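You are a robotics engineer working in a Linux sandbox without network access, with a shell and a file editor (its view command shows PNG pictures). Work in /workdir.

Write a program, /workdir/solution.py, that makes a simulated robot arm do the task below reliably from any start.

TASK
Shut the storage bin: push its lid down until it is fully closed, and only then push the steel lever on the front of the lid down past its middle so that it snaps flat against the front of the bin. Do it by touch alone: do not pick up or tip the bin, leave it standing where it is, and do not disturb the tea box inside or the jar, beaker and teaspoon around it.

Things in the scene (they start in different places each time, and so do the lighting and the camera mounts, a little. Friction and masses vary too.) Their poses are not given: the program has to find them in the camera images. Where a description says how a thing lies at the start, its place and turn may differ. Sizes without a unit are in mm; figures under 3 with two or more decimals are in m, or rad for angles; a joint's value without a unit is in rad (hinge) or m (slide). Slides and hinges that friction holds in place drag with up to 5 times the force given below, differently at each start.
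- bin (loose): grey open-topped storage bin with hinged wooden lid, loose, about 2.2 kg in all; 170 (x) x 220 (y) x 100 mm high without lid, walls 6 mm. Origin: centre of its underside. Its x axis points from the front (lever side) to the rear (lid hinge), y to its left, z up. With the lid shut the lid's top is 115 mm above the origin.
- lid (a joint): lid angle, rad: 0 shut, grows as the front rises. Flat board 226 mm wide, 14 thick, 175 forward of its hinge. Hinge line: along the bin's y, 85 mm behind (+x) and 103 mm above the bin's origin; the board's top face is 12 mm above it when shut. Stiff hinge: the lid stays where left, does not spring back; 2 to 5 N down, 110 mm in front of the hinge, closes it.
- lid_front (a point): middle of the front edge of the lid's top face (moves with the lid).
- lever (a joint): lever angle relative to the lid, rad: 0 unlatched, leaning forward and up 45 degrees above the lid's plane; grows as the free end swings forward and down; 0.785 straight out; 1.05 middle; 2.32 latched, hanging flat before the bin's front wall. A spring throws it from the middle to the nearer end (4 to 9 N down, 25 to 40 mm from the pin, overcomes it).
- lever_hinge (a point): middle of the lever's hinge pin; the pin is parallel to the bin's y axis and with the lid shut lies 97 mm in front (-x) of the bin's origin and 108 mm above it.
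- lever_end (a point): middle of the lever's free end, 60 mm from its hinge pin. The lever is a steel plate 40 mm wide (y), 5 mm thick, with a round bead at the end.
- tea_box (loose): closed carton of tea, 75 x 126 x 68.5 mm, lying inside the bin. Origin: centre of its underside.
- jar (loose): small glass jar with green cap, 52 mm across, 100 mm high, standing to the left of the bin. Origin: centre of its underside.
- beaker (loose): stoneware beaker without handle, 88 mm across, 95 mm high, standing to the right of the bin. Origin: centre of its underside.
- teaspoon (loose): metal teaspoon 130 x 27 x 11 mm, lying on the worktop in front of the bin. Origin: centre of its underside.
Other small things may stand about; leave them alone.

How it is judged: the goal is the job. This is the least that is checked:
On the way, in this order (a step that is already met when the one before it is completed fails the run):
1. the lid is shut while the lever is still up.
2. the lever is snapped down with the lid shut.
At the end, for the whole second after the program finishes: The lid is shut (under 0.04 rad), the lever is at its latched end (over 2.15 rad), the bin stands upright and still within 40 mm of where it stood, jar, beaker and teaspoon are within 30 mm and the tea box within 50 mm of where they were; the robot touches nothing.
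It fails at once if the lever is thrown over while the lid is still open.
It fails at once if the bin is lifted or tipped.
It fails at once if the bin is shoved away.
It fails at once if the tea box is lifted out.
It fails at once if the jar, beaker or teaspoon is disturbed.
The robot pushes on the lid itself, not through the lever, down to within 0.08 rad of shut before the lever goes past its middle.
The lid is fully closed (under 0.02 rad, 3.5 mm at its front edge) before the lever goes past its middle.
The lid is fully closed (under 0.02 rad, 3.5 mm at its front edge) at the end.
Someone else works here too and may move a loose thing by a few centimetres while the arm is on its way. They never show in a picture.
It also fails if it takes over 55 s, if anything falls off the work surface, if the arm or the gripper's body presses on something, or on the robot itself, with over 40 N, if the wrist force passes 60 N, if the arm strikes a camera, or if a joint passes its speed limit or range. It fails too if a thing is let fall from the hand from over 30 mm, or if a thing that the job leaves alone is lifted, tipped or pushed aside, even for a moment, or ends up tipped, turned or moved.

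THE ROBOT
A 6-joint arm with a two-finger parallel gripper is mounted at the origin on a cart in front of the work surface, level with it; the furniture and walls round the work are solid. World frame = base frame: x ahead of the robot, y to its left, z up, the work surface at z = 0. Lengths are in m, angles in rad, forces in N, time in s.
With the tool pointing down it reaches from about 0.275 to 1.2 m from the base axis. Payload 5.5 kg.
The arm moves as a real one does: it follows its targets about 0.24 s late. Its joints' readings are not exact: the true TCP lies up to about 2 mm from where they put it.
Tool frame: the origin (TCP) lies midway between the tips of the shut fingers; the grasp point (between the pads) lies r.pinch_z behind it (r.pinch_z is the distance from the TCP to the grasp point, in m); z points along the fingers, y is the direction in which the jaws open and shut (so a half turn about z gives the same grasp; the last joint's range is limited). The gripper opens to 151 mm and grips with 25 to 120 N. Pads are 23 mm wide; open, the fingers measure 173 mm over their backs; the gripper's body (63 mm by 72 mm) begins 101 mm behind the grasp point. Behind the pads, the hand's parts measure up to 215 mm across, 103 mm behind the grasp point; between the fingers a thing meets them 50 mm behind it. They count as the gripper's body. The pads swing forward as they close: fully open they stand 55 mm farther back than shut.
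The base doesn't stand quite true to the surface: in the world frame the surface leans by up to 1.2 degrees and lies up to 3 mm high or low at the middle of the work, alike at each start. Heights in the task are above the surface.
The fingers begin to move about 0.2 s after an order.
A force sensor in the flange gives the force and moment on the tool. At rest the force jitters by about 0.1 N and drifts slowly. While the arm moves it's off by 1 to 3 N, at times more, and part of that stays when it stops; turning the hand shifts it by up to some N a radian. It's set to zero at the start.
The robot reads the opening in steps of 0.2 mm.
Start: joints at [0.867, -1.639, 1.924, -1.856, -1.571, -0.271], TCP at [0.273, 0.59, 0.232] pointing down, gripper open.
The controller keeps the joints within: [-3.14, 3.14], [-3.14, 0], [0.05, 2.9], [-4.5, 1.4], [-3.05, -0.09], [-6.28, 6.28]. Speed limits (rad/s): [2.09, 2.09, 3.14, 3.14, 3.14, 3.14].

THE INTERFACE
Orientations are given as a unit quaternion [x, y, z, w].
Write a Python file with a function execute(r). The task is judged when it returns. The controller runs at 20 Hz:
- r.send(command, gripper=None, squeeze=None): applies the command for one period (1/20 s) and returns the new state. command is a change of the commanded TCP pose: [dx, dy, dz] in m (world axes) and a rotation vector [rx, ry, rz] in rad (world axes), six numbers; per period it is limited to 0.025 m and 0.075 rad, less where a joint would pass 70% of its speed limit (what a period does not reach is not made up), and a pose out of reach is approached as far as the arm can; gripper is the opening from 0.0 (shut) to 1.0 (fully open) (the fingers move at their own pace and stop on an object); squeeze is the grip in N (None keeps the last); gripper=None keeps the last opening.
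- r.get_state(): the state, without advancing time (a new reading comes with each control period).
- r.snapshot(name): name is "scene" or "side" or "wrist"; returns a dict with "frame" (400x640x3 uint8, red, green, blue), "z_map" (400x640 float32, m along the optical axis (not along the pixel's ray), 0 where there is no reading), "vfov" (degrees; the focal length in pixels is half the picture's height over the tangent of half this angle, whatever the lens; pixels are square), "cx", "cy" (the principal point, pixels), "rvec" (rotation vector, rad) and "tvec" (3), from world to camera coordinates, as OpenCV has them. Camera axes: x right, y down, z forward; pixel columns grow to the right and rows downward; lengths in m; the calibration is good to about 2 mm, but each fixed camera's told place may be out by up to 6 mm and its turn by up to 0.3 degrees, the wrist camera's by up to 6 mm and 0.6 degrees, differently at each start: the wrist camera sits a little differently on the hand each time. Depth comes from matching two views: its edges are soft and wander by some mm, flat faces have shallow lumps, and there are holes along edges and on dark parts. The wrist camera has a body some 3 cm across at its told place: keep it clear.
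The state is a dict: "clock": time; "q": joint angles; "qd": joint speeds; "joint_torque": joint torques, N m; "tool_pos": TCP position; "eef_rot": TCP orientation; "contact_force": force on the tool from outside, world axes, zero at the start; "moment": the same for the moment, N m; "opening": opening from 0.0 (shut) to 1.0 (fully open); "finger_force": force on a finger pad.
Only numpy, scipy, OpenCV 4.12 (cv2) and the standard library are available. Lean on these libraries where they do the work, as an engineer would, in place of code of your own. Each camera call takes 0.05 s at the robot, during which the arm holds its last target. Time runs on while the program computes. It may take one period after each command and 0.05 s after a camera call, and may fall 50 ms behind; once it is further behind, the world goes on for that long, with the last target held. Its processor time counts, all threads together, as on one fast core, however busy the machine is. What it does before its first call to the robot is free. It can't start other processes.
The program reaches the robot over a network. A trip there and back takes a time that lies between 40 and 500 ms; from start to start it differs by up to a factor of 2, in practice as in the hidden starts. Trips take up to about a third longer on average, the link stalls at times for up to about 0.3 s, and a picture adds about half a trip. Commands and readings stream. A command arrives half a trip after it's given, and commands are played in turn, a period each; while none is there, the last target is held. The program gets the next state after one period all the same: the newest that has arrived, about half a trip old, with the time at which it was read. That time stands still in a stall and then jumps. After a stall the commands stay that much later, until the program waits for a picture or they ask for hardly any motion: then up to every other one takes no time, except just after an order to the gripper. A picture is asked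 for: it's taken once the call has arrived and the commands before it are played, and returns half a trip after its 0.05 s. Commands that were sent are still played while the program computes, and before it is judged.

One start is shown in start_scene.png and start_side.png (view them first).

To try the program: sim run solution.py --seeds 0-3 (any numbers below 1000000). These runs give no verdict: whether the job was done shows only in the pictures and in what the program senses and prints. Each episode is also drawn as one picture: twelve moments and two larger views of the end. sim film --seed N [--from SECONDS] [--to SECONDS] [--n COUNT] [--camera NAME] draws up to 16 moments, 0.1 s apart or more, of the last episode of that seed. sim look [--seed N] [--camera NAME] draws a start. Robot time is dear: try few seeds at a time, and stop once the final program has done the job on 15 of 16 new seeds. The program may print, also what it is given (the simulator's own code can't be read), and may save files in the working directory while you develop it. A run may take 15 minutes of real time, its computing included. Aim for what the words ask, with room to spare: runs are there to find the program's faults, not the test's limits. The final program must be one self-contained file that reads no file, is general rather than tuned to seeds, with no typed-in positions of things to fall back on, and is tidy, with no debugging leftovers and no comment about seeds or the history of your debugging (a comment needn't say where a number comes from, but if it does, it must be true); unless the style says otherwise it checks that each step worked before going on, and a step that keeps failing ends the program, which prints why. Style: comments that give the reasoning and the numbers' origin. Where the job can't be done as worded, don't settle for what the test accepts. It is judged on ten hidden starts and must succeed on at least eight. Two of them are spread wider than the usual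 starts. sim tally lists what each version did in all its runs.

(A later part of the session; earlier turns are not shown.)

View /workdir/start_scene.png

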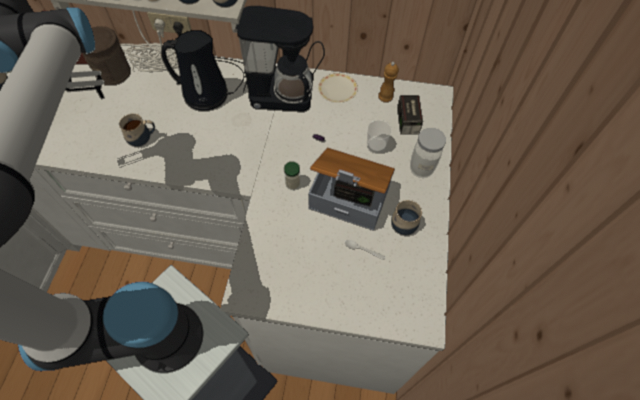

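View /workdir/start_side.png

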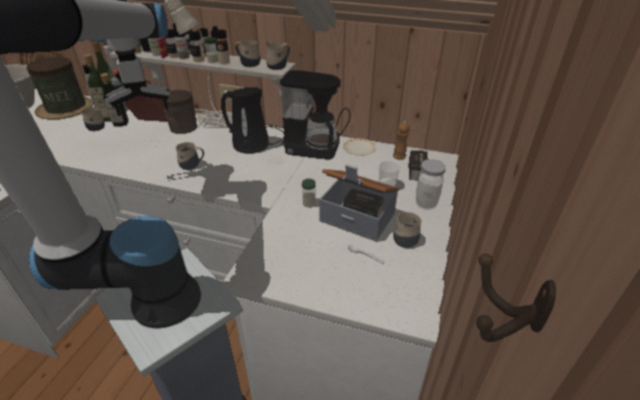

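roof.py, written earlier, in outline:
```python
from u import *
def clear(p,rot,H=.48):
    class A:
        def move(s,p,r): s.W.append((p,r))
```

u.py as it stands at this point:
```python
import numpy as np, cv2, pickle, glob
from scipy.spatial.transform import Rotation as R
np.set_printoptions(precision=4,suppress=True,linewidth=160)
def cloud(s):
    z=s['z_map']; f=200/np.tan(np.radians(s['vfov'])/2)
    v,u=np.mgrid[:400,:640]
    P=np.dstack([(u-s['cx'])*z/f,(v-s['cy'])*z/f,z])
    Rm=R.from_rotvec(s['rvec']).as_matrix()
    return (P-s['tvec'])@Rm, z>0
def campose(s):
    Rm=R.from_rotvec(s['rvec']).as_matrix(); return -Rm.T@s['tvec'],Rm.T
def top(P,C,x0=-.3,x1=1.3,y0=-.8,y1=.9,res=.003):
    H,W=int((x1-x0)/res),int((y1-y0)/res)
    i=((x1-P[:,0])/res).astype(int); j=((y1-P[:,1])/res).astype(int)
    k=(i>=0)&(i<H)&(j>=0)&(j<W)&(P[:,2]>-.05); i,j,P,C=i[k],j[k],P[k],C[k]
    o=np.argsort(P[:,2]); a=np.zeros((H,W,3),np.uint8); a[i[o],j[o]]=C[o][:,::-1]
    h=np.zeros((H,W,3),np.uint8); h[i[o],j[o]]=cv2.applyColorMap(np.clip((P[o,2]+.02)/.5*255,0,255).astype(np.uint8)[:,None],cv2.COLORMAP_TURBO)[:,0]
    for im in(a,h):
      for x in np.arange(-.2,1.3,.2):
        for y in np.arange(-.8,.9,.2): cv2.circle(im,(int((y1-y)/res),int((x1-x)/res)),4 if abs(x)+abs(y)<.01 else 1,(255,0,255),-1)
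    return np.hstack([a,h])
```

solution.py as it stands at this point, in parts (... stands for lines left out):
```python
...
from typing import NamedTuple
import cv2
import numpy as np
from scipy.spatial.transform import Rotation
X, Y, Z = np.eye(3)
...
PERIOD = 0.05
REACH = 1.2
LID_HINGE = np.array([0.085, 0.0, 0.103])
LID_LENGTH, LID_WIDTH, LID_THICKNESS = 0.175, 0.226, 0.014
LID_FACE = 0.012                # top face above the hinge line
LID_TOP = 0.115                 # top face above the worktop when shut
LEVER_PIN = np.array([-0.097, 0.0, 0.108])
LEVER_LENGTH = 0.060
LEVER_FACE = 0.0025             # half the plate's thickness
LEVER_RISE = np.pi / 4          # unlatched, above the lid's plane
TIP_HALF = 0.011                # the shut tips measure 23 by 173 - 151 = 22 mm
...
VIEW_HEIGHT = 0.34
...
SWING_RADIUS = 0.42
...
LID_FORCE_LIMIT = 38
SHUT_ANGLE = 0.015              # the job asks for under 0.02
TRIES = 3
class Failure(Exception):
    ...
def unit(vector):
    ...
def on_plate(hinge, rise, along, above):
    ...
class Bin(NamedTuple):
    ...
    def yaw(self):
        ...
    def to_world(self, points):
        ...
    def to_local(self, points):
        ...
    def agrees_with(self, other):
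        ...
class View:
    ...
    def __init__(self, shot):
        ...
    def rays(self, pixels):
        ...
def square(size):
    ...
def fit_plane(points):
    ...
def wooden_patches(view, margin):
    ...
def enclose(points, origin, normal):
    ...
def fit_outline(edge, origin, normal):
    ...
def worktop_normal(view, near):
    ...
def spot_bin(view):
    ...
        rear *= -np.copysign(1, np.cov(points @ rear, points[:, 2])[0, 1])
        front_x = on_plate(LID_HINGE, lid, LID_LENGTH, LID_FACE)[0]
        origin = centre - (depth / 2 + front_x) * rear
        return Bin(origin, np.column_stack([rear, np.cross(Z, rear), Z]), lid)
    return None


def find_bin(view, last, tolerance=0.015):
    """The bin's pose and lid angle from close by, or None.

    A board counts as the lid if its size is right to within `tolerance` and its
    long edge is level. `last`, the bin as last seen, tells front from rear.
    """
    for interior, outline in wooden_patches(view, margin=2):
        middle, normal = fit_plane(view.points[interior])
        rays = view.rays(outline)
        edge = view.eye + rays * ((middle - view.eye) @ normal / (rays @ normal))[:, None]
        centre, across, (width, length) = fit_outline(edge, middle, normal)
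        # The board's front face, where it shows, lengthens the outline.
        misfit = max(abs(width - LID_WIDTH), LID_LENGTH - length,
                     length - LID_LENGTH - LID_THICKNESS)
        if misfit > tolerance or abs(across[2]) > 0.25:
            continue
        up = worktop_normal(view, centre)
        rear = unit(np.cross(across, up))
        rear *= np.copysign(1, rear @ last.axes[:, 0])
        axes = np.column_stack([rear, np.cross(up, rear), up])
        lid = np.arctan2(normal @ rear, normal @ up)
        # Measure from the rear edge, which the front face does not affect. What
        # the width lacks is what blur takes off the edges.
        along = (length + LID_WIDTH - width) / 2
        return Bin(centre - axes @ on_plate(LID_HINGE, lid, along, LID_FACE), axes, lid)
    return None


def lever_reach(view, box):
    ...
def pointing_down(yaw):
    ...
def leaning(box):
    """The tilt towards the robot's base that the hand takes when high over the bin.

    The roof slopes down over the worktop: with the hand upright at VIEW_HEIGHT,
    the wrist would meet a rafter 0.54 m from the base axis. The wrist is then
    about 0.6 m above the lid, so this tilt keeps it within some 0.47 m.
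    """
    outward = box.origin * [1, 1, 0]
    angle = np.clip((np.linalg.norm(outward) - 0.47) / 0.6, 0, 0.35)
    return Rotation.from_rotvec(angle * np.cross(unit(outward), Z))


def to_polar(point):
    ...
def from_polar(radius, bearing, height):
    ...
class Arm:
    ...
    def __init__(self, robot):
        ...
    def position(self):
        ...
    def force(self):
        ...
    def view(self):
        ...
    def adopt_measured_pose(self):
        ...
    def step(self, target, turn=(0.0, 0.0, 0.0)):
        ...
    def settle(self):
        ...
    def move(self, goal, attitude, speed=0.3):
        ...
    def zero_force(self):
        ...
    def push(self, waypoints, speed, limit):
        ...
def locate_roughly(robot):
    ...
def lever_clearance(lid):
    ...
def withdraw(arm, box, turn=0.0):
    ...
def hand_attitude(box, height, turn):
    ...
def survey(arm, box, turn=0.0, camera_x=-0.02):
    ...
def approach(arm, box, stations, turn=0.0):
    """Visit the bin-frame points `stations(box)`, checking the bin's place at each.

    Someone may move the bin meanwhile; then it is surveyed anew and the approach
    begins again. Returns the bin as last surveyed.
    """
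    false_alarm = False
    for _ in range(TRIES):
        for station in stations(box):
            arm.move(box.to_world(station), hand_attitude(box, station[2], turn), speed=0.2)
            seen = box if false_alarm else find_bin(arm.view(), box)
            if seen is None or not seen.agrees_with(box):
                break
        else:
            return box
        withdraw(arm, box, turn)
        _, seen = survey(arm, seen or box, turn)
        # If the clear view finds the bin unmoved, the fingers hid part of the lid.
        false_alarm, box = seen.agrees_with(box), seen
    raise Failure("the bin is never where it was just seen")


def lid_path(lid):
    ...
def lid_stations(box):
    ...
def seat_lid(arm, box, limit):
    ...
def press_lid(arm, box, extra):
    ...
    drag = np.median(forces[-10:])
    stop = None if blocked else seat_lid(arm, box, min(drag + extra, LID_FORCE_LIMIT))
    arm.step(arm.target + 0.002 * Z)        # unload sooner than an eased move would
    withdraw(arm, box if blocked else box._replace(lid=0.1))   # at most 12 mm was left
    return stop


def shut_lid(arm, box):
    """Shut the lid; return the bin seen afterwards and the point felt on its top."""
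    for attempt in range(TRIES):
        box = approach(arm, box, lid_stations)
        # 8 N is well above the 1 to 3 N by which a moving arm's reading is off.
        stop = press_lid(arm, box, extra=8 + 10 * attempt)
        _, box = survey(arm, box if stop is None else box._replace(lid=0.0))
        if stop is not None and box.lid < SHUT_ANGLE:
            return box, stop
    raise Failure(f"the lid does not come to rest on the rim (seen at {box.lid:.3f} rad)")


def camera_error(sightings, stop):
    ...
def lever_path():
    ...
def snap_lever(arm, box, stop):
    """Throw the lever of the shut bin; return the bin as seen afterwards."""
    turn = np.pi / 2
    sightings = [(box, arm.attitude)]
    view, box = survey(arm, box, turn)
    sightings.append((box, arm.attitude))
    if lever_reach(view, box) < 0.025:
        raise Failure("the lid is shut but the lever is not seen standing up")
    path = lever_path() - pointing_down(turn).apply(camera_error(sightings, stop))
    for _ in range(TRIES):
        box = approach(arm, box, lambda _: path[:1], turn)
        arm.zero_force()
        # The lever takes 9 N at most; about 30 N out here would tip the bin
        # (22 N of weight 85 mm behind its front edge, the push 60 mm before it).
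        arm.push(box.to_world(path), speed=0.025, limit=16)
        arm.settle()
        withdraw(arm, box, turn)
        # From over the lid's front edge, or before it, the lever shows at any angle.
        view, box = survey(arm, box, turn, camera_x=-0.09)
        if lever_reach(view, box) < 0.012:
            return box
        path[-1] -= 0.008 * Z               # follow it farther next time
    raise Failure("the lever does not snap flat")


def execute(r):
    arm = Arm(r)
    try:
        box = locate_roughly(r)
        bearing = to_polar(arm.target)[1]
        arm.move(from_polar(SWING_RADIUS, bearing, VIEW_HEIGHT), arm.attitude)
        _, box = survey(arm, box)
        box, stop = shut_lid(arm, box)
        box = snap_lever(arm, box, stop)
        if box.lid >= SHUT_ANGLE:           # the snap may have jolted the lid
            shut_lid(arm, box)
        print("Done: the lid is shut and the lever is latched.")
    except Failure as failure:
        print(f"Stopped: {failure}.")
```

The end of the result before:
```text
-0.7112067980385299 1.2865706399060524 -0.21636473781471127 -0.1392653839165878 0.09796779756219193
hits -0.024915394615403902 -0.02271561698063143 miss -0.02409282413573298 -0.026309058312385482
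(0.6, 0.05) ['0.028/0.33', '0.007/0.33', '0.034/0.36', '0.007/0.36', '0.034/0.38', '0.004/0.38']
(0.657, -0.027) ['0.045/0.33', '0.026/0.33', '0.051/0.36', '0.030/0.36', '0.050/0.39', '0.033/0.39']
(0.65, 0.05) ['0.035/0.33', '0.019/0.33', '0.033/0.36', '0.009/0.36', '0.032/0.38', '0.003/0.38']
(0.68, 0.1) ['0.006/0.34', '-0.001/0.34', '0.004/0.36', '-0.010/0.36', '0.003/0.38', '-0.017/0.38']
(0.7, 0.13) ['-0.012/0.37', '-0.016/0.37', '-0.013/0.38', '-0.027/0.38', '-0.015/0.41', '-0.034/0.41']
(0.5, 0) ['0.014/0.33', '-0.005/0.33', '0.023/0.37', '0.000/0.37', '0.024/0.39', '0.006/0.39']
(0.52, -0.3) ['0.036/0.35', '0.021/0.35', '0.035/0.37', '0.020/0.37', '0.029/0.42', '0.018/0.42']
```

```bash
cd /workdir; sed -i 's/- 0.47) \/ 0.6, 0, 0.35)/- 0.45) \/ 0.6, 0, 0.38)/; s/within some 0.47 m/within some 0.45 m/' solution.py; cat solution.py tail.py > dev.py
cat > clr.py <<'E'
from roof import *
import sys
for f in sorted(glob.glob('data/r*'))[-int(sys.argv[1]):]:
    S=np.array(pickle.load(open(f,'rb'))['s']); c=[clear(s[1:4],R.from_quat(s[7:11]))+.026 for s in S]
    print(f,'roof clearance %.3f at %.1f s'%(min(c),S[np.argmin(c),0]))
E
sim run dev.py --seeds 153,172,168; python3 clr.py 3
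```

```text
seed 153: ran (31.56 s, 0.05 s of it while the program computed)
  peaks (forces smoothed over 0.04 s; joint_speed as a share of its limit): {'wrist_N': 18.83, 'joint_speed': 0.43}
  printed:
    spot [ 0.657  -0.0271  0.    ] yaw 0.437 lid 0.6076 None
    5.4 see [ 0.6559 -0.0284  0.0053] yaw 0.455 lid 0.6136 [0.2203 0.1751]
    7.0 see [ 0.6572 -0.028   0.0045] yaw 0.449 lid 0.6127 [0.2206 0.1721]
    8.4 see [ 0.6589 -0.0282  0.0037] yaw 0.455 lid 0.6132 [0.2213 0.1713]
    12.5 push False lim 38.0 max 8.3
    12.9 see [ 0.6601 -0.0277  0.0027] yaw 0.449 lid 0.1173 [0.2213 0.1695]
    16.5 push True lim 15.4 max 15.5
    19.2 see [ 0.6577 -0.0283  0.0025] yaw 0.454 lid -0.0004 [0.2215 0.1708]
    21.8 see [ 0.6577 -0.0263  0.0025] yaw 0.451 lid -0.0014 [0.2214 0.1698]
    reach 0.0402
    camerr [ 0.0004  0.0014 -0.    ]
    23.8 see [ 0.658  -0.026   0.0031] yaw 0.457 lid 0.0002 [0.2216 0.1692]
    27.3 push False lim 16.0 max 4.1
    30.1 see [ 0.6574 -0.0266  0.0029] yaw 0.452 lid -0.0005 [0.2214 0.1706]
    reach 0.0026
    Done: the lid is shut and the lever is latched.
    data/r1799216539915.pkl
seed 172: ran (32.0 s, 0.11 s of it while the program computed)
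  peaks (forces smoothed over 0.04 s; joint_speed as a share of its limit): {'wrist_N': 16.87, 'joint_speed': 0.45}
  printed:
    spot [0.5982 0.0492 0.    ] yaw -0.133 lid 0.5896 None
    5.2 see [0.5992 0.0453 0.0055] yaw -0.169 lid 0.6154 [0.2173 0.173 ]
    6.6 see [0.6013 0.0447 0.0044] yaw -0.167 lid 0.6153 [0.218  0.1709]
    8.1 see [0.6007 0.0442 0.0034] yaw -0.171 lid 0.6149 [0.2186 0.1678]
    12.3 push False lim 38.0 max 4.8
    12.7 see [0.6019 0.0436 0.002 ] yaw -0.170 lid 0.1031 [0.2188 0.1674]
    16.3 push True lim 12.0 max 12.7
    19.0 see [0.6006 0.0448 0.0039] yaw -0.165 lid -0.0007 [0.2182 0.1698]
    21.7 see [0.5954 0.0425 0.0028] yaw -0.165 lid -0.0002 [0.2182 0.1684]
    reach 0.0395
    camerr [ 0.0009 -0.004  -0.0004]
    23.9 see [0.5959 0.0435 0.0019] yaw -0.164 lid -0.0005 [0.2192 0.1684]
    27.4 push False lim 16.0 max 5.3
    30.4 see [0.5946 0.0423 0.0025] yaw -0.165 lid 0.0004 [0.2181 0.1692]
    reach 0.0024
    Done: the lid is shut and the lever is latched.
    data/r1799216540419.pkl
seed 168: ran (30.42 s, 0.33 s of it while the program computed)
  peaks (forces smoothed over 0.04 s; joint_speed as a share of its limit): {'wrist_N': 19.12, 'joint_speed': 0.37}
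  printed:
    spot [ 0.5259 -0.2385  0.    ] yaw 0.268 lid 0.3435 None
    6.0 see [ 0.5272 -0.2474  0.0006] yaw 0.269 lid 0.3150 [0.2199 0.1695]
    7.7 see [ 0.5281 -0.2473 -0.0008] yaw 0.268 lid 0.3162 [0.2203 0.1683]
    9.0 see [ 0.5282 -0.2474 -0.0011] yaw 0.268 lid 0.3156 [0.22   0.1682]
    11.4 push False lim 38.0 max 9.6
    11.8 see [ 0.5287 -0.2469 -0.0014] yaw 0.267 lid 0.1024 [0.2204 0.1683]
    15.2 push True lim 16.5 max 16.8
    17.8 see [ 0.5281 -0.2474 -0.    ] yaw 0.265 lid 0.0004 [0.2198 0.1681]
    20.4 see [ 0.5302 -0.2394 -0.    ] yaw 0.270 lid -0.0009 [0.22   0.1678]
    reach 0.0407
    camerr [0.0015 0.0057 0.0004]
    22.6 see [ 0.5295 -0.2407 -0.0008] yaw 0.269 lid 0.0000 [0.2199 0.1678]
    26.1 push False lim 16.0 max 5.3
    28.9 see [ 0.5297 -0.2399  0.0007] yaw 0.270 lid -0.0028 [0.2198 0.1694]
    reach 0.0025
    Done: the lid is shut and the lever is latched.
    data/r1799216539599.pkl
seed 153 drawn, picture: /workdir/pics/film_12_153.png
seed 168 drawn, picture: /workdir/pics/film_12_168.png
seed 172 drawn, picture: /workdir/pics/film_12_172.png
3 run
data/r1799216539599.pkl roof clearance 0.082 at 4.3 s
data/r1799216539915.pkl roof clearance 0.097 at 4.4 s
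data/r1799216540419.pkl roof clearance 0.074 at 7.1 s
```

```bash
cd /workdir; python3 - <<'E'
s=open('solution.py').read()
s=s.replace('tolerance=0.015','tolerance=0.02')
s=s.replace('print("Done: the lid is shut and the lever is latched.")','print(f"Done: the lid is shut ({box.lid:.3f} rad) and the lever is latched.")')
s=s.replace('''            shut_lid(arm, box)
''','''            box, _ = shut_lid(arm, box)
''')
s=s.replace('''        withdraw(arm, box, turn)
        _, seen =''','''        print("The bin is not where it was; looking again.")
        withdraw(arm, box, turn)
        _, seen =''')
open('solution.py','w').write(s)
E
cat solution.py tail.py > dev.py; cat dev.py - > fault.py <<'E'
_sl=shut_lid
def shut_lid(arm,box): return _sl(arm,box._replace(origin=box.to_world([0.02,0.025,0])))
_p2=Arm.push; _n=[0]
def _p3(s,w,speed,limit):
    if limit==16 and not _n[0]: _n[0]=1; w=w[:6]
    return _p2(s,w,speed,limit)
Arm.push=_p3
E
sim run fault.py --seeds 12; python3 clr.py 1; cat solution.py
```

```text
seed 12: stopped at 55.00 s: out of time (55.0 s)
  peaks (forces smoothed over 0.04 s; joint_speed as a share of its limit): {'wrist_N': 20.72, 'joint_speed': 0.51}
  printed:
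    spot [ 0.5729 -0.0191  0.    ] yaw -0.202 lid 0.5058 None
    5.1 see [ 0.5663 -0.0249  0.0087] yaw -0.201 lid 0.5339 [0.2188 0.1721]
    6.6 see [ 0.5671 -0.0249  0.0084] yaw -0.199 lid 0.5351 [0.2191 0.1705]
    The bin is not where it was; looking again.
    8.4 see [ 0.5662 -0.0251  0.0088] yaw -0.198 lid 0.5346 [0.2189 0.1716]
    9.8 see [ 0.5673 -0.0253  0.0085] yaw -0.196 lid 0.5350 [0.2191 0.1712]
    11.1 see [ 0.5685 -0.0261  0.0078] yaw -0.197 lid 0.5340 [0.2199 0.1696]
    14.8 push False lim 38.0 max 9.3
    15.2 see [ 0.5696 -0.0269  0.0069] yaw -0.194 lid 0.1358 [0.2202 0.1696]
    19.0 push True lim 16.5 max 17.6
    21.5 see [ 0.5667 -0.0255  0.0075] yaw -0.199 lid -0.0008 [0.2193 0.1687]
    24.2 see [ 0.5621 -0.0252  0.0066] yaw -0.197 lid -0.0003 [0.2194 0.1683]
    reach 0.0411
    camerr [ 0.002  -0.0026 -0.0047]
    26.3 see [ 0.5636 -0.025   0.0066] yaw -0.197 lid -0.0001 [0.2202 0.1687]
    28.1 push False lim 16.0 max 4.6
    30.9 see [ 0.5452 -0.0227  0.0071] yaw -0.184 lid 0.2027 [0.2191 0.1708]
    reach 0.0113
    33.6 see [ 0.5527 -0.0228  0.0073] yaw -0.184 lid 0.2014 [0.2199 0.168 ]
    The bin is not where it was; looking again.
    35.9 see [ 0.5515 -0.0227  0.0078] yaw -0.182 lid 0.2013 [0.2192 0.1703]
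    37.5 see [ 0.5534 -0.0234  0.0073] yaw -0.180 lid 0.2015 [0.2197 0.1696]
    38.7 see [ 0.553  -0.0237  0.0073] yaw -0.179 lid 0.2018 [0.22   0.1686]
    40.5 push False lim 38.0 max 7.7
    40.8 see [ 0.5535 -0.0241  0.0071] yaw -0.178 lid 0.1296 [0.2203 0.169 ]
    42.2 push True lim 8.8 max 9.4
    44.8 see [ 0.5507 -0.0226  0.0076] yaw -0.181 lid 0.0199 [0.2194 0.1681]
    46.7 see [ 0.554  -0.0238  0.0072] yaw -0.185 lid 0.0193 [0.2199 0.1682]
    47.8 see [ 0.5541 -0.024   0.0071] yaw -0.181 lid 0.0194 [0.22   0.1694]
    48.6 push False lim 38.0 max 1.1
    48.9 see [ 0.5542 -0.0242  0.0071] yaw -0.181 lid 0.0193 [0.2201 0.1695]
    data/r1799216613205.pkl
seed 12 drawn, picture: /workdir/pics/film_13_12.png
1 run
data/r1799216613205.pkl roof clearance 0.084 at 4.2 s
"""Shut the storage bin: push the lid down, then snap the lever over.

The shut fingers, pointing down, serve as a pusher; nothing is grasped. The
wooden lid is the landmark: its plane and outline give the lid angle and the
bin's pose. Both pushes follow the arc of the pushed part, so that the fingertip
hardly rubs and the loose bin is not dragged. Each push is ended or guarded by
the wrist force and is then checked with the wrist camera.

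Units are m, rad, N and s. Bin frame: x to the rear, y to the left, z up.
"""
from typing import NamedTuple

import cv2
import numpy as np
from scipy.spatial.transform import Rotation

X, Y, Z = np.eye(3)

# Sizes from the task description.
PERIOD = 0.05
REACH = 1.2
LID_HINGE = np.array([0.085, 0.0, 0.103])
LID_LENGTH, LID_WIDTH, LID_THICKNESS = 0.175, 0.226, 0.014
LID_FACE = 0.012                # top face above the hinge line
LID_TOP = 0.115                 # top face above the worktop when shut
LEVER_PIN = np.array([-0.097, 0.0, 0.108])
LEVER_LENGTH = 0.060
LEVER_FACE = 0.0025             # half the plate's thickness
LEVER_RISE = np.pi / 4          # unlatched, above the lid's plane
TIP_HALF = 0.011                # the shut tips measure 23 by 173 - 151 = 22 mm

# From this TCP height the whole lid fits into the half of the wrist picture
# that the fingers leave free.
VIEW_HEIGHT = 0.34
# Distance from the base axis at which the hand swings round to the bin: inside
# the roof's limit (see leaning) and well outside the arm's inner reach of 0.275.
SWING_RADIUS = 0.42
# The stiffest hinge takes 5 x 5 N at 110 mm: 20 N where the lid is pushed, some
# 30 N with the tip's friction. More than this limit means an obstacle.
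LID_FORCE_LIMIT = 38
SHUT_ANGLE = 0.015              # the job asks for under 0.02
TRIES = 3


class Failure(Exception):
    """A step did not work; the message says why."""


def unit(vector):
    return vector / np.linalg.norm(vector)


def on_plate(hinge, rise, along, above):
    """Bin-frame point of a hinged plate that points forward, raised by `rise`."""
    cos, sin = np.cos(rise), np.sin(rise)
    return hinge + along * (sin * Z - cos * X) + above * (sin * X + cos * Z)


class Bin(NamedTuple):
    """The bin's pose in the world, and how far its lid is open."""
    origin: np.ndarray
    axes: np.ndarray
    lid: float

    @property
    def yaw(self):
        return np.arctan2(self.axes[1, 0], self.axes[0, 0])

    def to_world(self, points):
        return self.origin + np.asarray(points) @ self.axes.T

    def to_local(self, points):
        return (points - self.origin) @ self.axes

    def agrees_with(self, other):
        """Two wrist views of an unmoved bin differ by a few mm."""
        return (np.linalg.norm((self.origin - other.origin)[:2]) < 0.008
                and np.linalg.norm(self.axes[:, 0] - other.axes[:, 0]) < 0.04)


# ------------------------------------------------------------------ seeing

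class View:
    """One colour and depth picture, with the means to put pixels in the world."""

    def __init__(self, shot):
        self.depth = shot["z_map"]
        self.hsv = cv2.cvtColor(shot["frame"], cv2.COLOR_RGB2HSV)
        self.focal = len(self.depth) / 2 / np.tan(np.radians(shot["vfov"]) / 2)
        self.centre = np.array([shot["cx"], shot["cy"]])
        self.turn = Rotation.from_rotvec(shot["rvec"]).as_matrix()
        self.eye = -self.turn.T @ shot["tvec"]
        rows, columns = np.indices(self.depth.shape)
        self.points = self.eye + self.rays(np.dstack([columns, rows])) * self.depth[..., None]
        self.valid = self.depth > 0

    def rays(self, pixels):
        """World directions through (column, row) pixels, of unit depth."""
        return (pixels - self.centre) / self.focal @ self.turn[:2] + self.turn[2]


def square(size):
    return np.ones((size, size), np.uint8)


def fit_plane(points):
    """A point and the upward normal of the plane most of the points lie on."""
    kept = points
    for _ in range(4):
        middle = kept.mean(axis=0)
        normal = np.linalg.eigh(np.cov(kept.T))[1][:, 0]
        distance = np.abs((points - middle) @ normal)
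        kept = points[distance <= 3.5 * np.median(distance)]    # about 2.4 sigma
    return middle, normal * np.copysign(1, normal[2])


def wooden_patches(view, margin):
    """Yield (interior mask, outline pixels) of wood-coloured areas at lid height.

    The largest comes first. The interior keeps `margin` pixels off the edges.
    """
    hue, saturation, value = cv2.split(view.hsv)
    # The lid shows a hue near 14 and a saturation well over 100; the limits
    # are wide to allow for tinted light and haze.
    wood = (hue >= 3) & (hue <= 25) & (saturation > 55) & (value > 25)
    height = view.points[..., 2]
    raised = wood & view.valid & (height > LID_TOP - 0.02) & (height < LID_TOP + LID_LENGTH)
    raised &= np.linalg.norm(view.points[..., :2], axis=2) < REACH
    raised = cv2.morphologyEx(raised.astype(np.uint8), cv2.MORPH_CLOSE, square(3))
    # Eroding drops the soft depth edges and parts the lid from its neighbours.
    raised = cv2.erode(raised, square(2 * margin + 1))
    _, labels, stats, _ = cv2.connectedComponentsWithStats(raised)
    areas = stats[:, cv2.CC_STAT_AREA]
    for label in 1 + np.argsort(-areas[1:]):
        if areas[label] < 100:
            return
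        interior = labels == label
        # Colour edges are much sharper than depth edges, so they give the outline.
        whole = cv2.dilate(interior.astype(np.uint8), square(13))
        whole &= wood & (saturation > 0.7 * np.median(saturation[interior]))
        contours, _ = cv2.findContours(whole, cv2.RETR_EXTERNAL, cv2.CHAIN_APPROX_NONE)
        yield interior & view.valid, max(contours, key=cv2.contourArea)[:, 0]


def enclose(points, origin, normal):
    """Centre, long axis and (long, short) size of the points' rectangle in a plane."""
    basis = np.linalg.svd(normal[None])[2][1:]
    flat_mm = (1000 * (points - origin) @ basis.T).astype(np.float32)
    corners = origin + cv2.boxPoints(cv2.minAreaRect(flat_mm)) / 1000 @ basis
    short, long = sorted(np.diff(corners[:3], axis=0), key=np.linalg.norm)
    return corners.mean(axis=0), unit(long), np.linalg.norm([long, short], axis=1)


def fit_outline(edge, origin, normal):
    """As enclose, but each side is put at the median of the outline along it.

    So a brown thing that adjoins the lid in the picture does not widen it.
    """
    centre, long_axis, size = enclose(edge, origin, normal)
    for index, axis in enumerate([long_axis, np.cross(normal, long_axis)]):
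        offsets = (edge - centre) @ axis
        low = np.median(offsets[offsets < offsets.min() + 0.01])
        high = np.median(offsets[offsets > offsets.max() - 0.01])
        centre, size[index] = centre + (low + high) / 2 * axis, high - low
    return centre, long_axis, size


def worktop_normal(view, near):
    """'Up' as this picture has it, so the tilts of base and camera cancel."""
    points = view.points[::3, ::3][view.valid[::3, ::3]]
    close = np.linalg.norm(points[:, :2] - near[:2], axis=1) < 0.35
    points = points[close & (np.abs(points[:, 2]) < 0.025)]
    return fit_plane(points)[1] if len(points) > 200 else Z


def spot_bin(view):
    """A rough pose of the open bin from afar, or None.

    Only the lid's footprint is used, which holds up even when the board is
    seen nearly edge-on. The lid slopes down to the rear.
    """
    for interior, _ in wooden_patches(view, margin=1):
        points = view.points[interior]
        centre, across, (width, depth) = enclose(points, np.zeros(3), Z)
        front_rise = np.percentile(points[:, 2], 99) - LID_TOP
        lid = np.arcsin(np.clip(front_rise / LID_LENGTH, 0, 1))
        if abs(width - LID_WIDTH) > 0.05 or abs(depth - LID_LENGTH * np.cos(lid)) > 0.06:
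            continue
        rear = np.cross(across, Z)
        rear *= -np.copysign(1, np.cov(points @ rear, points[:, 2])[0, 1])
        front_x = on_plate(LID_HINGE, lid, LID_LENGTH, LID_FACE)[0]
        origin = centre - (depth / 2 + front_x) * rear
        return Bin(origin, np.column_stack([rear, np.cross(Z, rear), Z]), lid)
    return None


def find_bin(view, last, tolerance=0.02):
    """The bin's pose and lid angle from close by, or None.

    A board counts as the lid if its size is right to within `tolerance` and its
    long edge is level. `last`, the bin as last seen, tells front from rear.
    """
    for interior, outline in wooden_patches(view, margin=2):
        middle, normal = fit_plane(view.points[interior])
        rays = view.rays(outline)
        edge = view.eye + rays * ((middle - view.eye) @ normal / (rays @ normal))[:, None]
        centre, across, (width, length) = fit_outline(edge, middle, normal)
        # The board's front face, where it shows, lengthens the outline.
        misfit = max(abs(width - LID_WIDTH), LID_LENGTH - length,
                     length - LID_LENGTH - LID_THICKNESS)
        if misfit > tolerance or abs(across[2]) > 0.25:
            continue
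        up = worktop_normal(view, centre)
        rear = unit(np.cross(across, up))
        rear *= np.copysign(1, rear @ last.axes[:, 0])
        axes = np.column_stack([rear, np.cross(up, rear), up])
        lid = np.arctan2(normal @ rear, normal @ up)
        # Measure from the rear edge, which the front face does not affect. What
        # the width lacks is what blur takes off the edges.
        along = (length + LID_WIDTH - width) / 2
        return Bin(centre - axes @ on_plate(LID_HINGE, lid, along, LID_FACE), axes, lid)
    return None


def lever_reach(view, box):
    """How far the lever of the shut bin sticks out in front of its pin.

    Its axis reaches 42 mm when unlatched, 12 mm at the 2.15 rad the job asks
    for and 2 mm when fully home; the bead adds a few mm to each.
    """
    points = box.to_local(view.points[view.valid]) - LEVER_PIN
    swept = ((np.abs(points[:, 1]) < 0.015) & (points[:, 0] < 0.005)
             & (np.hypot(points[:, 0], points[:, 2]) < LEVER_LENGTH + 0.01))
    return np.percentile(-points[swept, 0], 95) if swept.any() else 0.0


# ------------------------------------------------------------------ moving

def pointing_down(yaw):
    """Tool orientation with the fingers down and tool x (camera side) at `yaw`."""
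    return Rotation.from_euler("xz", [np.pi, yaw])


def leaning(box):
    """The tilt towards the robot's base that the hand takes when high over the bin.

    The roof slopes down over the worktop: with the hand upright at VIEW_HEIGHT,
    the wrist would meet a rafter 0.54 m from the base axis. The wrist is then
    about 0.6 m above the lid, so this tilt keeps it within some 0.45 m.
    """
    outward = box.origin * [1, 1, 0]
    angle = np.clip((np.linalg.norm(outward) - 0.45) / 0.6, 0, 0.38)
    return Rotation.from_rotvec(angle * np.cross(unit(outward), Z))


def to_polar(point):
    return np.array([np.hypot(point[0], point[1]), np.arctan2(point[1], point[0]), point[2]])


def from_polar(radius, bearing, height):
    return np.array([radius * np.cos(bearing), radius * np.sin(bearing), height])


class Arm:
    """Moves the robot, fingers shut, and keeps track of the commanded pose."""

    def __init__(self, robot):
        self.robot = robot
        self.state = robot.get_state()
        self.adopt_measured_pose()
        self.force_zero = np.zeros(3)
        self.camera_on_tool = self.attitude.inv().apply(self.view().eye - self.target)

    @property
    def position(self):
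        return np.array(self.state["tool_pos"])

    @property
    def force(self):
        return self.state["contact_force"] - self.force_zero

    def view(self):
        return View(self.robot.snapshot("wrist"))

    def adopt_measured_pose(self):
        self.target, self.attitude = self.position, Rotation.from_quat(self.state["eef_rot"])

    def step(self, target, turn=(0.0, 0.0, 0.0)):
        """One control period. The firm squeeze keeps side loads from parting the tips."""
        self.state = self.robot.send(np.r_[target - self.target, turn], gripper=0.0, squeeze=60)
        self.target, self.attitude = target, Rotation.from_rotvec(turn) * self.attitude

    def settle(self):
        """Wait out servo lag and link delay (under 2 s); say if the arm arrived."""
        for _ in range(40):
            self.step(self.target)
            if (np.linalg.norm(self.position - self.target) < 0.001
                    and np.abs(self.state["qd"]).max() < 0.015):
                return True
        return False

    def move(self, goal, attitude, speed=0.3):
        """Free move, eased at both ends; `speed` is about its peak.

        It runs in polar coordinates, so a long move swings round the base.
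        """
        for _ in range(TRIES):
            start, end = to_polar(self.target), to_polar(goal)
            distance = np.linalg.norm(goal - self.target)
            turn = (attitude * self.attitude.inv()).as_rotvec()
            # 1.3 rad/s stays below the 1.5 rad/s at which commands are clipped.
            duration = np.pi / 2 * max(distance / speed, np.linalg.norm(turn) / 1.3, 0.2)
            progress = (1 - np.cos(np.linspace(0, np.pi, int(duration / PERIOD) + 2))) / 2
            for done, share in zip(progress[1:], np.diff(progress)):
                self.step(from_polar(*(start + done * (end - start))), share * turn)
            if self.settle():
                return
            self.adopt_measured_pose()      # clipped motion is not made up
        raise Failure(f"the arm cannot get to {np.round(goal, 3)}")

    def zero_force(self):
        """Turning the hand shifts the reading by several N, so zero before a push."""
        readings = []
        for _ in range(4):
            self.step(self.target)
            readings.append(self.state["contact_force"])
        self.force_zero = np.mean(readings, axis=0)

    def push(self, waypoints, speed, limit):
        """Follow the waypoints until the force passes `limit`.

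        Returns whether the arm was stopped short, and the force of every period.
        The target may lead the reported position by only 0.7 s of travel plus
        1 mm, which bounds how far the arm can press on unseen in a link stall.
        """
        path = np.vstack([self.target, waypoints])
        marks = np.r_[0, np.cumsum(np.linalg.norm(np.diff(path, axis=0), axis=1))]
        deadline = self.state["clock"] + 2 * marks[-1] / speed + 2
        done, forces = 0.0, []
        while done < marks[-1]:
            if np.linalg.norm(self.target - self.position) < 0.7 * speed + 0.001:
                done += speed * PERIOD
            self.step(np.array([np.interp(done, marks, column) for column in path.T]))
            forces.append(np.linalg.norm(self.force))
            if forces[-1] > limit or self.state["clock"] > deadline:
                self.step(self.position)    # take back the lead at once
                return True, forces
        return False, forces


# ------------------------------------------------------------------ the job

def locate_roughly(robot):
    """First sight of the bin, good enough to aim the wrist camera."""
    for name in ("scene", "side") * TRIES:
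        box = spot_bin(View(robot.snapshot(name)))
        if box is not None:
            return box
    raise Failure("neither fixed camera shows the bin's lid")


def lever_clearance(lid):
    """A height 30 mm above the end of the unlatched lever."""
    pin = on_plate(LID_HINGE, lid, LID_HINGE[0] - LEVER_PIN[0], LEVER_PIN[2] - LID_HINGE[2])
    return on_plate(pin, lid + LEVER_RISE, LEVER_LENGTH, 0)[2] + 0.03


def withdraw(arm, box, turn=0.0):
    """Lift the tip straight up until it is clear of the lid and the lever."""
    height = max(arm.target[2], box.origin[2] + lever_clearance(box.lid))
    arm.move(np.r_[arm.target[:2], height], hand_attitude(box, height, turn))


def hand_attitude(box, height, turn):
    """Upright where the pushes take place, leaning away from the roof higher up."""
    share = np.interp(height, [0.22, 0.29], [0, 1])
    return Rotation.from_rotvec(share * leaning(box).as_rotvec()) * pointing_down(box.yaw + turn)


def survey(arm, box, turn=0.0, camera_x=-0.02):
    """Look down on the lid; return the picture and the bin found in it.

    `turn` is the hand's yaw relative to the bin. The pose is laid out upright,
    the camera over `camera_x` (farther back for an open lid, which faces the
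    rear), and is then leant as a whole about the lid's middle.
    """
    height = max(VIEW_HEIGHT, lever_clearance(box.lid) + 0.04)
    for _ in range(TRIES):
        upright, lean = pointing_down(box.yaw + turn), leaning(box)
        pivot = box.to_world(LID_TOP * Z)
        goal = box.to_world((camera_x + 0.12 * box.lid) * X) - upright.apply(arm.camera_on_tool)
        goal[2] = height
        arm.move(pivot + lean.apply(goal - pivot), lean * upright)
        view = arm.view()
        seen = find_bin(view, box)
        if seen is not None:
            return view, seen
        # The bin may have been moved partly out of view: aim at what shows of
        # it, from a little higher.
        box = find_bin(view, box, tolerance=0.08) or box
        height += 0.02
    raise Failure("the wrist camera does not show the whole lid")


def approach(arm, box, stations, turn=0.0):
    """Visit the bin-frame points `stations(box)`, checking the bin's place at each.

    Someone may move the bin meanwhile; then it is surveyed anew and the approach
    begins again. Returns the bin as last surveyed.
    """
    false_alarm = False
    for _ in range(TRIES):
        for station in stations(box):
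            arm.move(box.to_world(station), hand_attitude(box, station[2], turn), speed=0.2)
            seen = box if false_alarm else find_bin(arm.view(), box)
            if seen is None or not seen.agrees_with(box):
                break
        else:
            return box
        print("The bin is not where it was; looking again.")
        withdraw(arm, box, turn)
        _, seen = survey(arm, seen or box, turn)
        # If the clear view finds the bin unmoved, the fingers hid part of the lid.
        false_alarm, box = seen.agrees_with(box), seen
    raise Failure("the bin is never where it was just seen")


def lid_path(lid):
    """Bin-frame TCP path from 20 mm off the lid down to 12 mm short of shut.

    The tip's front edge does the pushing, 135 mm from the hinge when shut: good
    leverage, yet behind the lever's mounting plate. From about 0.8 rad the lever
    leans back towards that spot, so a steep lid is pushed nearer its hinge.
    The radius shrinks by 10 mm per rad on the way down: any rubbing is then
    rearward and offsets the sloping lid's forward load, which could tip the bin.
    The 12 mm exceed the camera's and joints' height errors (6 + 2 + 2 mm).
    """
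    radius = np.interp(lid, [0.7, 1.1], [0.135, 0.095])
    angles = np.linspace(max(lid, 0) + 0.020 / radius, 0.012 / radius, 20)
    return np.array([on_plate(LID_HINGE, angle, radius + 0.01 * angle, LID_FACE) + TIP_HALF * X
                     for angle in angles])


def lid_stations(box):
    """Over the start of the push, higher than the lever; then the start itself."""
    start = lid_path(box.lid)[0]
    return [np.r_[start[:2], lever_clearance(box.lid)], start]


def seat_lid(arm, box, limit):
    """Press the nearly shut lid on to the rim; return the TCP position there, or None.

    The rim is hard, about 20 N per mm commanded, and news of it comes late, so
    it must be met at a crawl. The lid's angle, seen with the tip resting on it,
    gives the way left whatever the camera's offset, and keeps the crawl short.
    """
    arm.settle()
    seen = find_bin(arm.view(), box, tolerance=0.08)    # the fingers hide its front
    crawl = 0.024
    if seen is not None:
        radius = LID_HINGE[0] - box.to_local(arm.position)[0] + TIP_HALF
        quick = np.clip(seen.lid * radius - 0.003, 0, 0.02)     # all but the last 3 mm
        arm.move(arm.target - quick * Z, arm.attitude, speed=0.025)
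        crawl = 0.009
    stopped, _ = arm.push([arm.target - crawl * Z], speed=0.0015, limit=limit)
    return arm.position if stopped else None


def press_lid(arm, box, extra):
    """Push the lid until it resists `extra` N more than its hinge drags.

    Returns the TCP position at which it did so, or None.
    """
    arm.zero_force()
    blocked, forces = arm.push(box.to_world(lid_path(box.lid)), 0.025, LID_FORCE_LIMIT)
    drag = np.median(forces[-10:])
    stop = None if blocked else seat_lid(arm, box, min(drag + extra, LID_FORCE_LIMIT))
    arm.step(arm.target + 0.002 * Z)        # unload sooner than an eased move would
    withdraw(arm, box if blocked else box._replace(lid=0.1))   # at most 12 mm was left
    return stop


def shut_lid(arm, box):
    """Shut the lid; return the bin seen afterwards and the point felt on its top."""
    for attempt in range(TRIES):
        box = approach(arm, box, lid_stations)
        # 8 N is well above the 1 to 3 N by which a moving arm's reading is off.
        stop = press_lid(arm, box, extra=8 + 10 * attempt)
        _, box = survey(arm, box if stop is None else box._replace(lid=0.0))
        if stop is not None and box.lid < SHUT_ANGLE:
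            return box, stop
    raise Failure(f"the lid does not come to rest on the rim (seen at {box.lid:.3f} rad)")


def camera_error(sightings, stop):
    """Tool-frame offset between where the wrist camera shows a thing and where it is.

    The mounting error (up to 10 mm at this range) turns with the hand, so two
    (bin, hand attitude) sightings a quarter turn apart give its part across the
    fingers. The rest follows from `stop`, where the tip felt the shut lid.
    """
    (first, first_hand), (second, second_hand) = sightings
    turned = second_hand.as_matrix()
    error = np.linalg.lstsq(
        np.vstack([turned - first_hand.as_matrix(), turned[2]]),
        np.r_[second.origin - first.origin, LID_TOP - second.to_local(stop)[2]], rcond=None)[0]
    if np.linalg.norm(error[:2]) > 0.013:   # too much for the camera: the bin was moved
        return np.zeros(3)
    return error


def lever_path():
    """Bin-frame TCP path that throws the lever.

    The tip's outer edge meets the plate squarely 48 mm from the pin, just inside
    the bead, and follows its arc until it is level. Then the inner edge, 26 mm
    from the pin, takes over; going on to 18 mm below the pin turns the lever
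    to 1.3 rad, well past its middle at 1.05.
    """
    edge = [on_plate(LEVER_PIN, LEVER_RISE, 0.048, LEVER_FACE + 0.02)]
    edge += [on_plate(LEVER_PIN, rise, 0.048, LEVER_FACE)
             for rise in np.linspace(LEVER_RISE, 0, 10)]
    edge += [on_plate(LEVER_PIN, 0, 0.048, -0.018)]
    return np.array(edge) + TIP_HALF * X


def snap_lever(arm, box, stop):
    """Throw the lever of the shut bin; return the bin as seen afterwards."""
    turn = np.pi / 2
    sightings = [(box, arm.attitude)]
    view, box = survey(arm, box, turn)
    sightings.append((box, arm.attitude))
    if lever_reach(view, box) < 0.025:
        raise Failure("the lid is shut but the lever is not seen standing up")
    path = lever_path() - pointing_down(turn).apply(camera_error(sightings, stop))
    for _ in range(TRIES):
        box = approach(arm, box, lambda _: path[:1], turn)
        arm.zero_force()
        # The lever takes 9 N at most; about 30 N out here would tip the bin
        # (22 N of weight 85 mm behind its front edge, the push 60 mm before it).
        arm.push(box.to_world(path), speed=0.025, limit=16)
        arm.settle()
        withdraw(arm, box, turn)
        # From over the lid's front edge, or before it, the lever shows at any angle.
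        view, box = survey(arm, box, turn, camera_x=-0.09)
        if lever_reach(view, box) < 0.012:
            return box
        path[-1] -= 0.008 * Z               # follow it farther next time
    raise Failure("the lever does not snap flat")


def execute(r):
    arm = Arm(r)
    try:
        box = locate_roughly(r)
        bearing = to_polar(arm.target)[1]
        arm.move(from_polar(SWING_RADIUS, bearing, VIEW_HEIGHT), arm.attitude)
        _, box = survey(arm, box)
        box, stop = shut_lid(arm, box)
        box = snap_lever(arm, box, stop)
        if box.lid >= SHUT_ANGLE:           # the snap may have jolted the lid
            box, _ = shut_lid(arm, box)
        print(f"Done: the lid is shut ({box.lid:.3f} rad) and the lever is latched.")
    except Failure as failure:
        print(f"Stopped: {failure}.")
```

```bash
cd /workdir; cat > a.py <<'E'
from u import *
np.set_printoptions(precision=1)
L=pickle.load(open('data/r1799216613205.pkl','rb')); S=np.array(L['s'])
i,j,z,(o,A,l)=L['push'][2]
for k in range(i+16,j+56,2): print('%.2f'%S[k,0],(S[k,1:4]-o)@A*1000,(S[k,4:7]-z)@A)
i,j,z,(o,A,l)=L['push'][3]; print()
for k in range(i,j+40,3): print('%.2f'%S[k,0],(S[k,1:4]-o)@A*1000,(S[k,4:7]-z)@A)
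E
python3 a.py; f=$(sim film --seed 12 --from 28.2 --to 30.4 --n 12 --camera wrist | cut -d' ' -f2); cp $f f.png
```

View /workdir/f.png

```text
27.44 [-112.7   -2.7  143.3] [-0.4  0.4 -0.3]
27.54 [-114.5   -2.7  141.6] [-0.5  0.5 -0.4]
27.64 [-116.3   -2.7  139.8] [-0.6  0.4 -0.8]
27.74 [-117.7   -2.7  138.4] [-0.4  0.8  4.2]
27.84 [-119.3   -2.7  136.7] [-0.4  1.6  4.3]
27.94 [-121.    -2.7  134.8] [-0.8  0.7  4.4]
28.04 [-122.6   -2.7  132.8] [-0.3  0.6  4. ]
28.14 [-124.1   -2.7  130.7] [-0.7  1.   3.9]
28.24 [-125.4   -2.7  128.7] [-0.7  0.8  3.3]
28.34 [-126.2   -2.7  127.4] [0.4 0.4 2.8]
28.44 [-126.6   -2.7  126.8] [0.4 0.4 2.4]
28.54 [-126.8   -2.7  126.5] [0.5 0.2 2.3]
28.64 [-126.9   -2.7  126.4] [1.1 0.8 1.5]
28.74 [-127.1   -2.6  128.8] [ 2.3  0.7 -1.2]
28.84 [-127.1   -2.5  138.4] [ 15.3  -0.3 -10.6]
28.94 [-126.3   -2.4  153.5] [14.7 -0.4 -9.7]
29.04 [-126.4   -2.2  165.9] [12.1  0.  -8.7]
29.14 [-126.8   -2.1  172.7] [ 11.5   0.4 -10.1]
29.24 [-127.1   -2.   176. ] [ 11.7  -0.1 -11.1]
29.34 [-127.2   -2.   177.5] [ 12.1   0.  -11.2]
29.44 [-127.3   -1.9  178.2] [ 11.6   0.1 -11.5]
29.54 [-127.4   -1.9  178.5] [ 11.6   0.2 -11.6]
29.64 [-127.4   -2.   178.9] [ 11.9   2.1 -12.4]
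29.74 [-127.9   -3.7  181.6] [ 11.4   4.8 -12.6]
29.84 [-128.9   -9.   189.3] [ 2.2  2.6 -0.6]
29.94 [-130.4  -18.   202.7] [ 0.6  0.6 -1.8]
30.04 [-132.5  -30.   220.7] [ 0.1  1.5 -1.7]
30.14 [-135.4  -43.5  241.4] [-2.1  1.3 -1. ]
30.24 [-138.9  -56.9  262.2] [ 0.2  0.3 -1.6]
30.34 [-142.4  -68.2  280.3] [-0.5 -0.9 -0.4]
30.44 [-145.3  -76.2  293.2] [-1.  -0.1 -0.2]
30.54 [-147.1  -80.5  300.5] [-1.2 -0.3 -0.9]
30.64 [-148.   -82.6  304. ] [-0.9  0.4 -0.7]
30.74 [-148.5  -83.5  305.6] [-0.7  1.  -1. ]
30.84 [-148.7  -83.9  306.3] [-0.4  1.4 -0.9]

39.08 [-31.6   0.6 162.2] [ 0.1  0.2 -0. ]
39.23 [-31.6   0.6 161.9] [-0.  -0.2  0.1]
39.38 [-32.3   0.6 160. ] [ 0.   0.1 -0.1]
39.52 [-33.4   0.6 157. ] [-0.4  0.9 -0. ]
39.67 [-34.5   0.6 153.6] [0.1 0.3 0.1]
39.83 [-35.5   0.6 150.1] [ 0.4  0.3 -0.1]
39.98 [-36.5   0.6 146.4] [-0.5  0.4  0.1]
40.12 [-37.3   0.6 142.8] [-0.5  0.2 -0. ]
40.27 [-38.1   0.6 139.1] [-0.8 -0.1 -0.4]
40.42 [-38.7   0.6 135.7] [-4.   0.3  5.5]
40.58 [-39.4   0.6 131.9] [-5.4  0.1  7. ]
40.73 [-39.9   0.6 129.1] [-5.7  0.3  6.4]
41.01 [-40.    0.6 127.7] [-5.9  0.8  5.9]
41.16 [-40.1   0.6 127.6] [-5.8  0.8  6.1]
41.31 [-40.    0.6 127.1] [-5.5  1.1  6.8]
41.46 [-40.    0.6 125.4] [-5.4  0.7  6.1]
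41.61 [-40.    0.5 122.7] [-6.6  0.5  6.2]
41.76 [-40.    0.5 119.4] [-6.2  0.8  6.5]
41.91 [-40.1   0.4 116.4] [-6.1  0.8  5.9]
42.06 [-40.1   0.4 114.3] [-6.9  0.8  5.2]
42.21 [-40.1   0.4 113.4] [-7.7  0.8  5.9]
42.36 [-40.1   0.4 113.3] [-2.6  0.3  1.8]
42.51 [-40.2   0.5 116.7] [-0.5  0.  -1.4]
```

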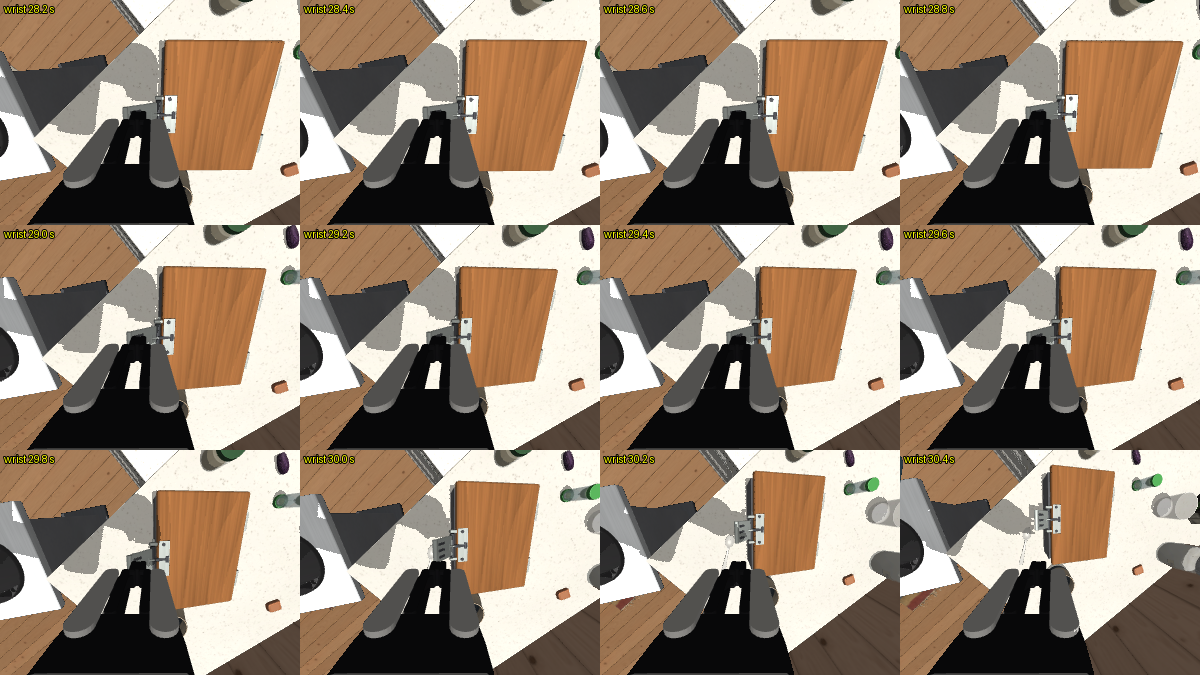

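```bash
cd /workdir; cat > ed.py <<'E'
s=open('solution.py').read()
def rep(a,b):
    global s
    assert s.count(a)==1,a
    s=s.replace(a,b)
def between(a,b,new):
    global s
    i=s.index(a); j=s.index(b,i); s=s[:i]+new+s[j:]
rep('''    Its axis reaches 42 mm when unlatched, 12 mm at the 2.15 rad the job asks
    for and 2 mm when fully home; the bead adds a few mm to each.''','''    By its geometry that is 42 mm when unlatched, 12 mm at the 2.15 rad the job
    asks for and 2 mm when fully home.''')
between('def seat_lid','def shut_lid','''def seat_lid(arm, box, drag, extra):
    """Press the nearly shut lid on to the rim; return the TCP position there, or None.

    The rim is hard, about 20 N per mm commanded, and news of it comes late, so
    it must be met at a crawl. The lid's angle, seen with the tip resting on it,
    gives the way left whatever the camera's offset, and keeps the crawl short.
    """
    arm.settle()
    deepest = arm.target - 0.028 * Z        # 12 mm to go, and room for height errors
    seen = find_bin(arm.view(), box, tolerance=0.08)    # the fingers hide its front
    if seen is not None:
        radius = LID_HINGE[0] - box.to_local(arm.position)[0] + TIP_HALF
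        quick = np.clip(seen.lid * radius - 0.003, 0, 0.02)     # all but the last 3 mm
        arm.move(arm.target - quick * Z, arm.attitude, speed=0.025)
    drag = max(drag, np.linalg.norm(arm.force))
    stopped, _ = arm.push([deepest], speed=0.0015, limit=min(drag + extra, LID_FORCE_LIMIT))
    return arm.position if stopped else None


def press_lid(arm, box, extra):
    """Push the lid until it resists `extra` N more than its hinge drags.

    Returns the TCP position at which it did so, or None.
    """
    arm.zero_force()
    blocked, forces = arm.push(box.to_world(lid_path(box.lid)), 0.025, LID_FORCE_LIMIT)
    stop = None if blocked else seat_lid(arm, box, np.median(forces[-5:]), extra)
    arm.step(arm.target + 0.002 * Z)        # unload sooner than an eased move would
    withdraw(arm, box if blocked else box._replace(lid=0.1))    # where lid_path ends
    return stop


''')
between('''        withdraw(arm, box, turn)
        # From over''','''        path[-1] -=''','''        # Leave upward and rearward. Going straight up, the bead of a lever that
        # springs back would wedge against the finger and pull the lid open.
        arm.move(box.to_world(path[0] + 0.01 * Z), arm.attitude, speed=0.1)
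        # From over the lid's front edge, or before it, the lever shows at any angle.
        view, box = survey(arm, box, turn, camera_x=-0.09)
        if box.lid >= SHUT_ANGLE:           # never work the lever of an open lid
            box, _ = shut_lid(arm, box)
            view, box = survey(arm, box, turn, camera_x=-0.09)
        if lever_reach(view, box) < 0.009:
            return box
''')
rep('''        if box.lid >= SHUT_ANGLE:           # the snap may have jolted the lid
            box, _ = shut_lid(arm, box)
''','')
rep('''    # The lid shows a hue near 14 and a saturation well over 100; the limits''','''    # The lid's usual hue is near 14 and its saturation over 100; the limits''')
open('solution.py','w').write(s)
E
python3 ed.py; cat solution.py tail.py > dev.py; tail -7 fault.py > ft; cat dev.py ft > fault.py; sim run fault.py --seeds 12
```

```text
seed 12: ran (42.36 s, 0.1 s of it while the program computed)
  peaks (forces smoothed over 0.04 s; joint_speed as a share of its limit): {'wrist_N': 20.72, 'joint_speed': 0.45}
  printed:
    spot [ 0.5729 -0.0191  0.    ] yaw -0.202 lid 0.5058 None
    5.1 see [ 0.5663 -0.0249  0.0087] yaw -0.201 lid 0.5339 [0.2188 0.1721]
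    6.6 see [ 0.5671 -0.0249  0.0084] yaw -0.199 lid 0.5351 [0.2191 0.1705]
    The bin is not where it was; looking again.
    8.4 see [ 0.5662 -0.0251  0.0088] yaw -0.198 lid 0.5346 [0.2189 0.1716]
    9.8 see [ 0.5673 -0.0253  0.0085] yaw -0.196 lid 0.5350 [0.2191 0.1712]
    11.1 see [ 0.5685 -0.0261  0.0078] yaw -0.197 lid 0.5340 [0.2199 0.1696]
    14.8 push False lim 38.0 max 9.3
    15.2 see [ 0.5696 -0.0269  0.0069] yaw -0.194 lid 0.1358 [0.2202 0.1696]
    19.0 push True lim 16.6 max 17.6
    21.5 see [ 0.5667 -0.0255  0.0075] yaw -0.199 lid -0.0008 [0.2193 0.1687]
    24.2 see [ 0.5621 -0.0252  0.0066] yaw -0.197 lid -0.0003 [0.2194 0.1683]
    reach 0.0411
    camerr [ 0.002  -0.0026 -0.0047]
    26.3 see [ 0.5636 -0.025   0.0066] yaw -0.197 lid -0.0006 [0.2202 0.1687]
    28.1 push False lim 16.0 max 4.8
    31.2 see [ 0.5616 -0.0256  0.0065] yaw -0.198 lid -0.0009 [0.2194 0.17  ]
    reach 0.0399
    33.3 see [ 0.5635 -0.0249  0.0066] yaw -0.198 lid -0.0004 [0.2205 0.1693]
    37.1 push False lim 16.0 max 5.7
    40.9 see [ 0.5616 -0.0257  0.0066] yaw -0.201 lid -0.0016 [0.2193 0.1701]
    reach 0.0028
    Done: the lid is shut (-0.002 rad) and the lever is latched.
    data/r1799216729120.pkl
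seed 12 drawn, picture: /workdir/pics/film_14_12.png
1 run
```

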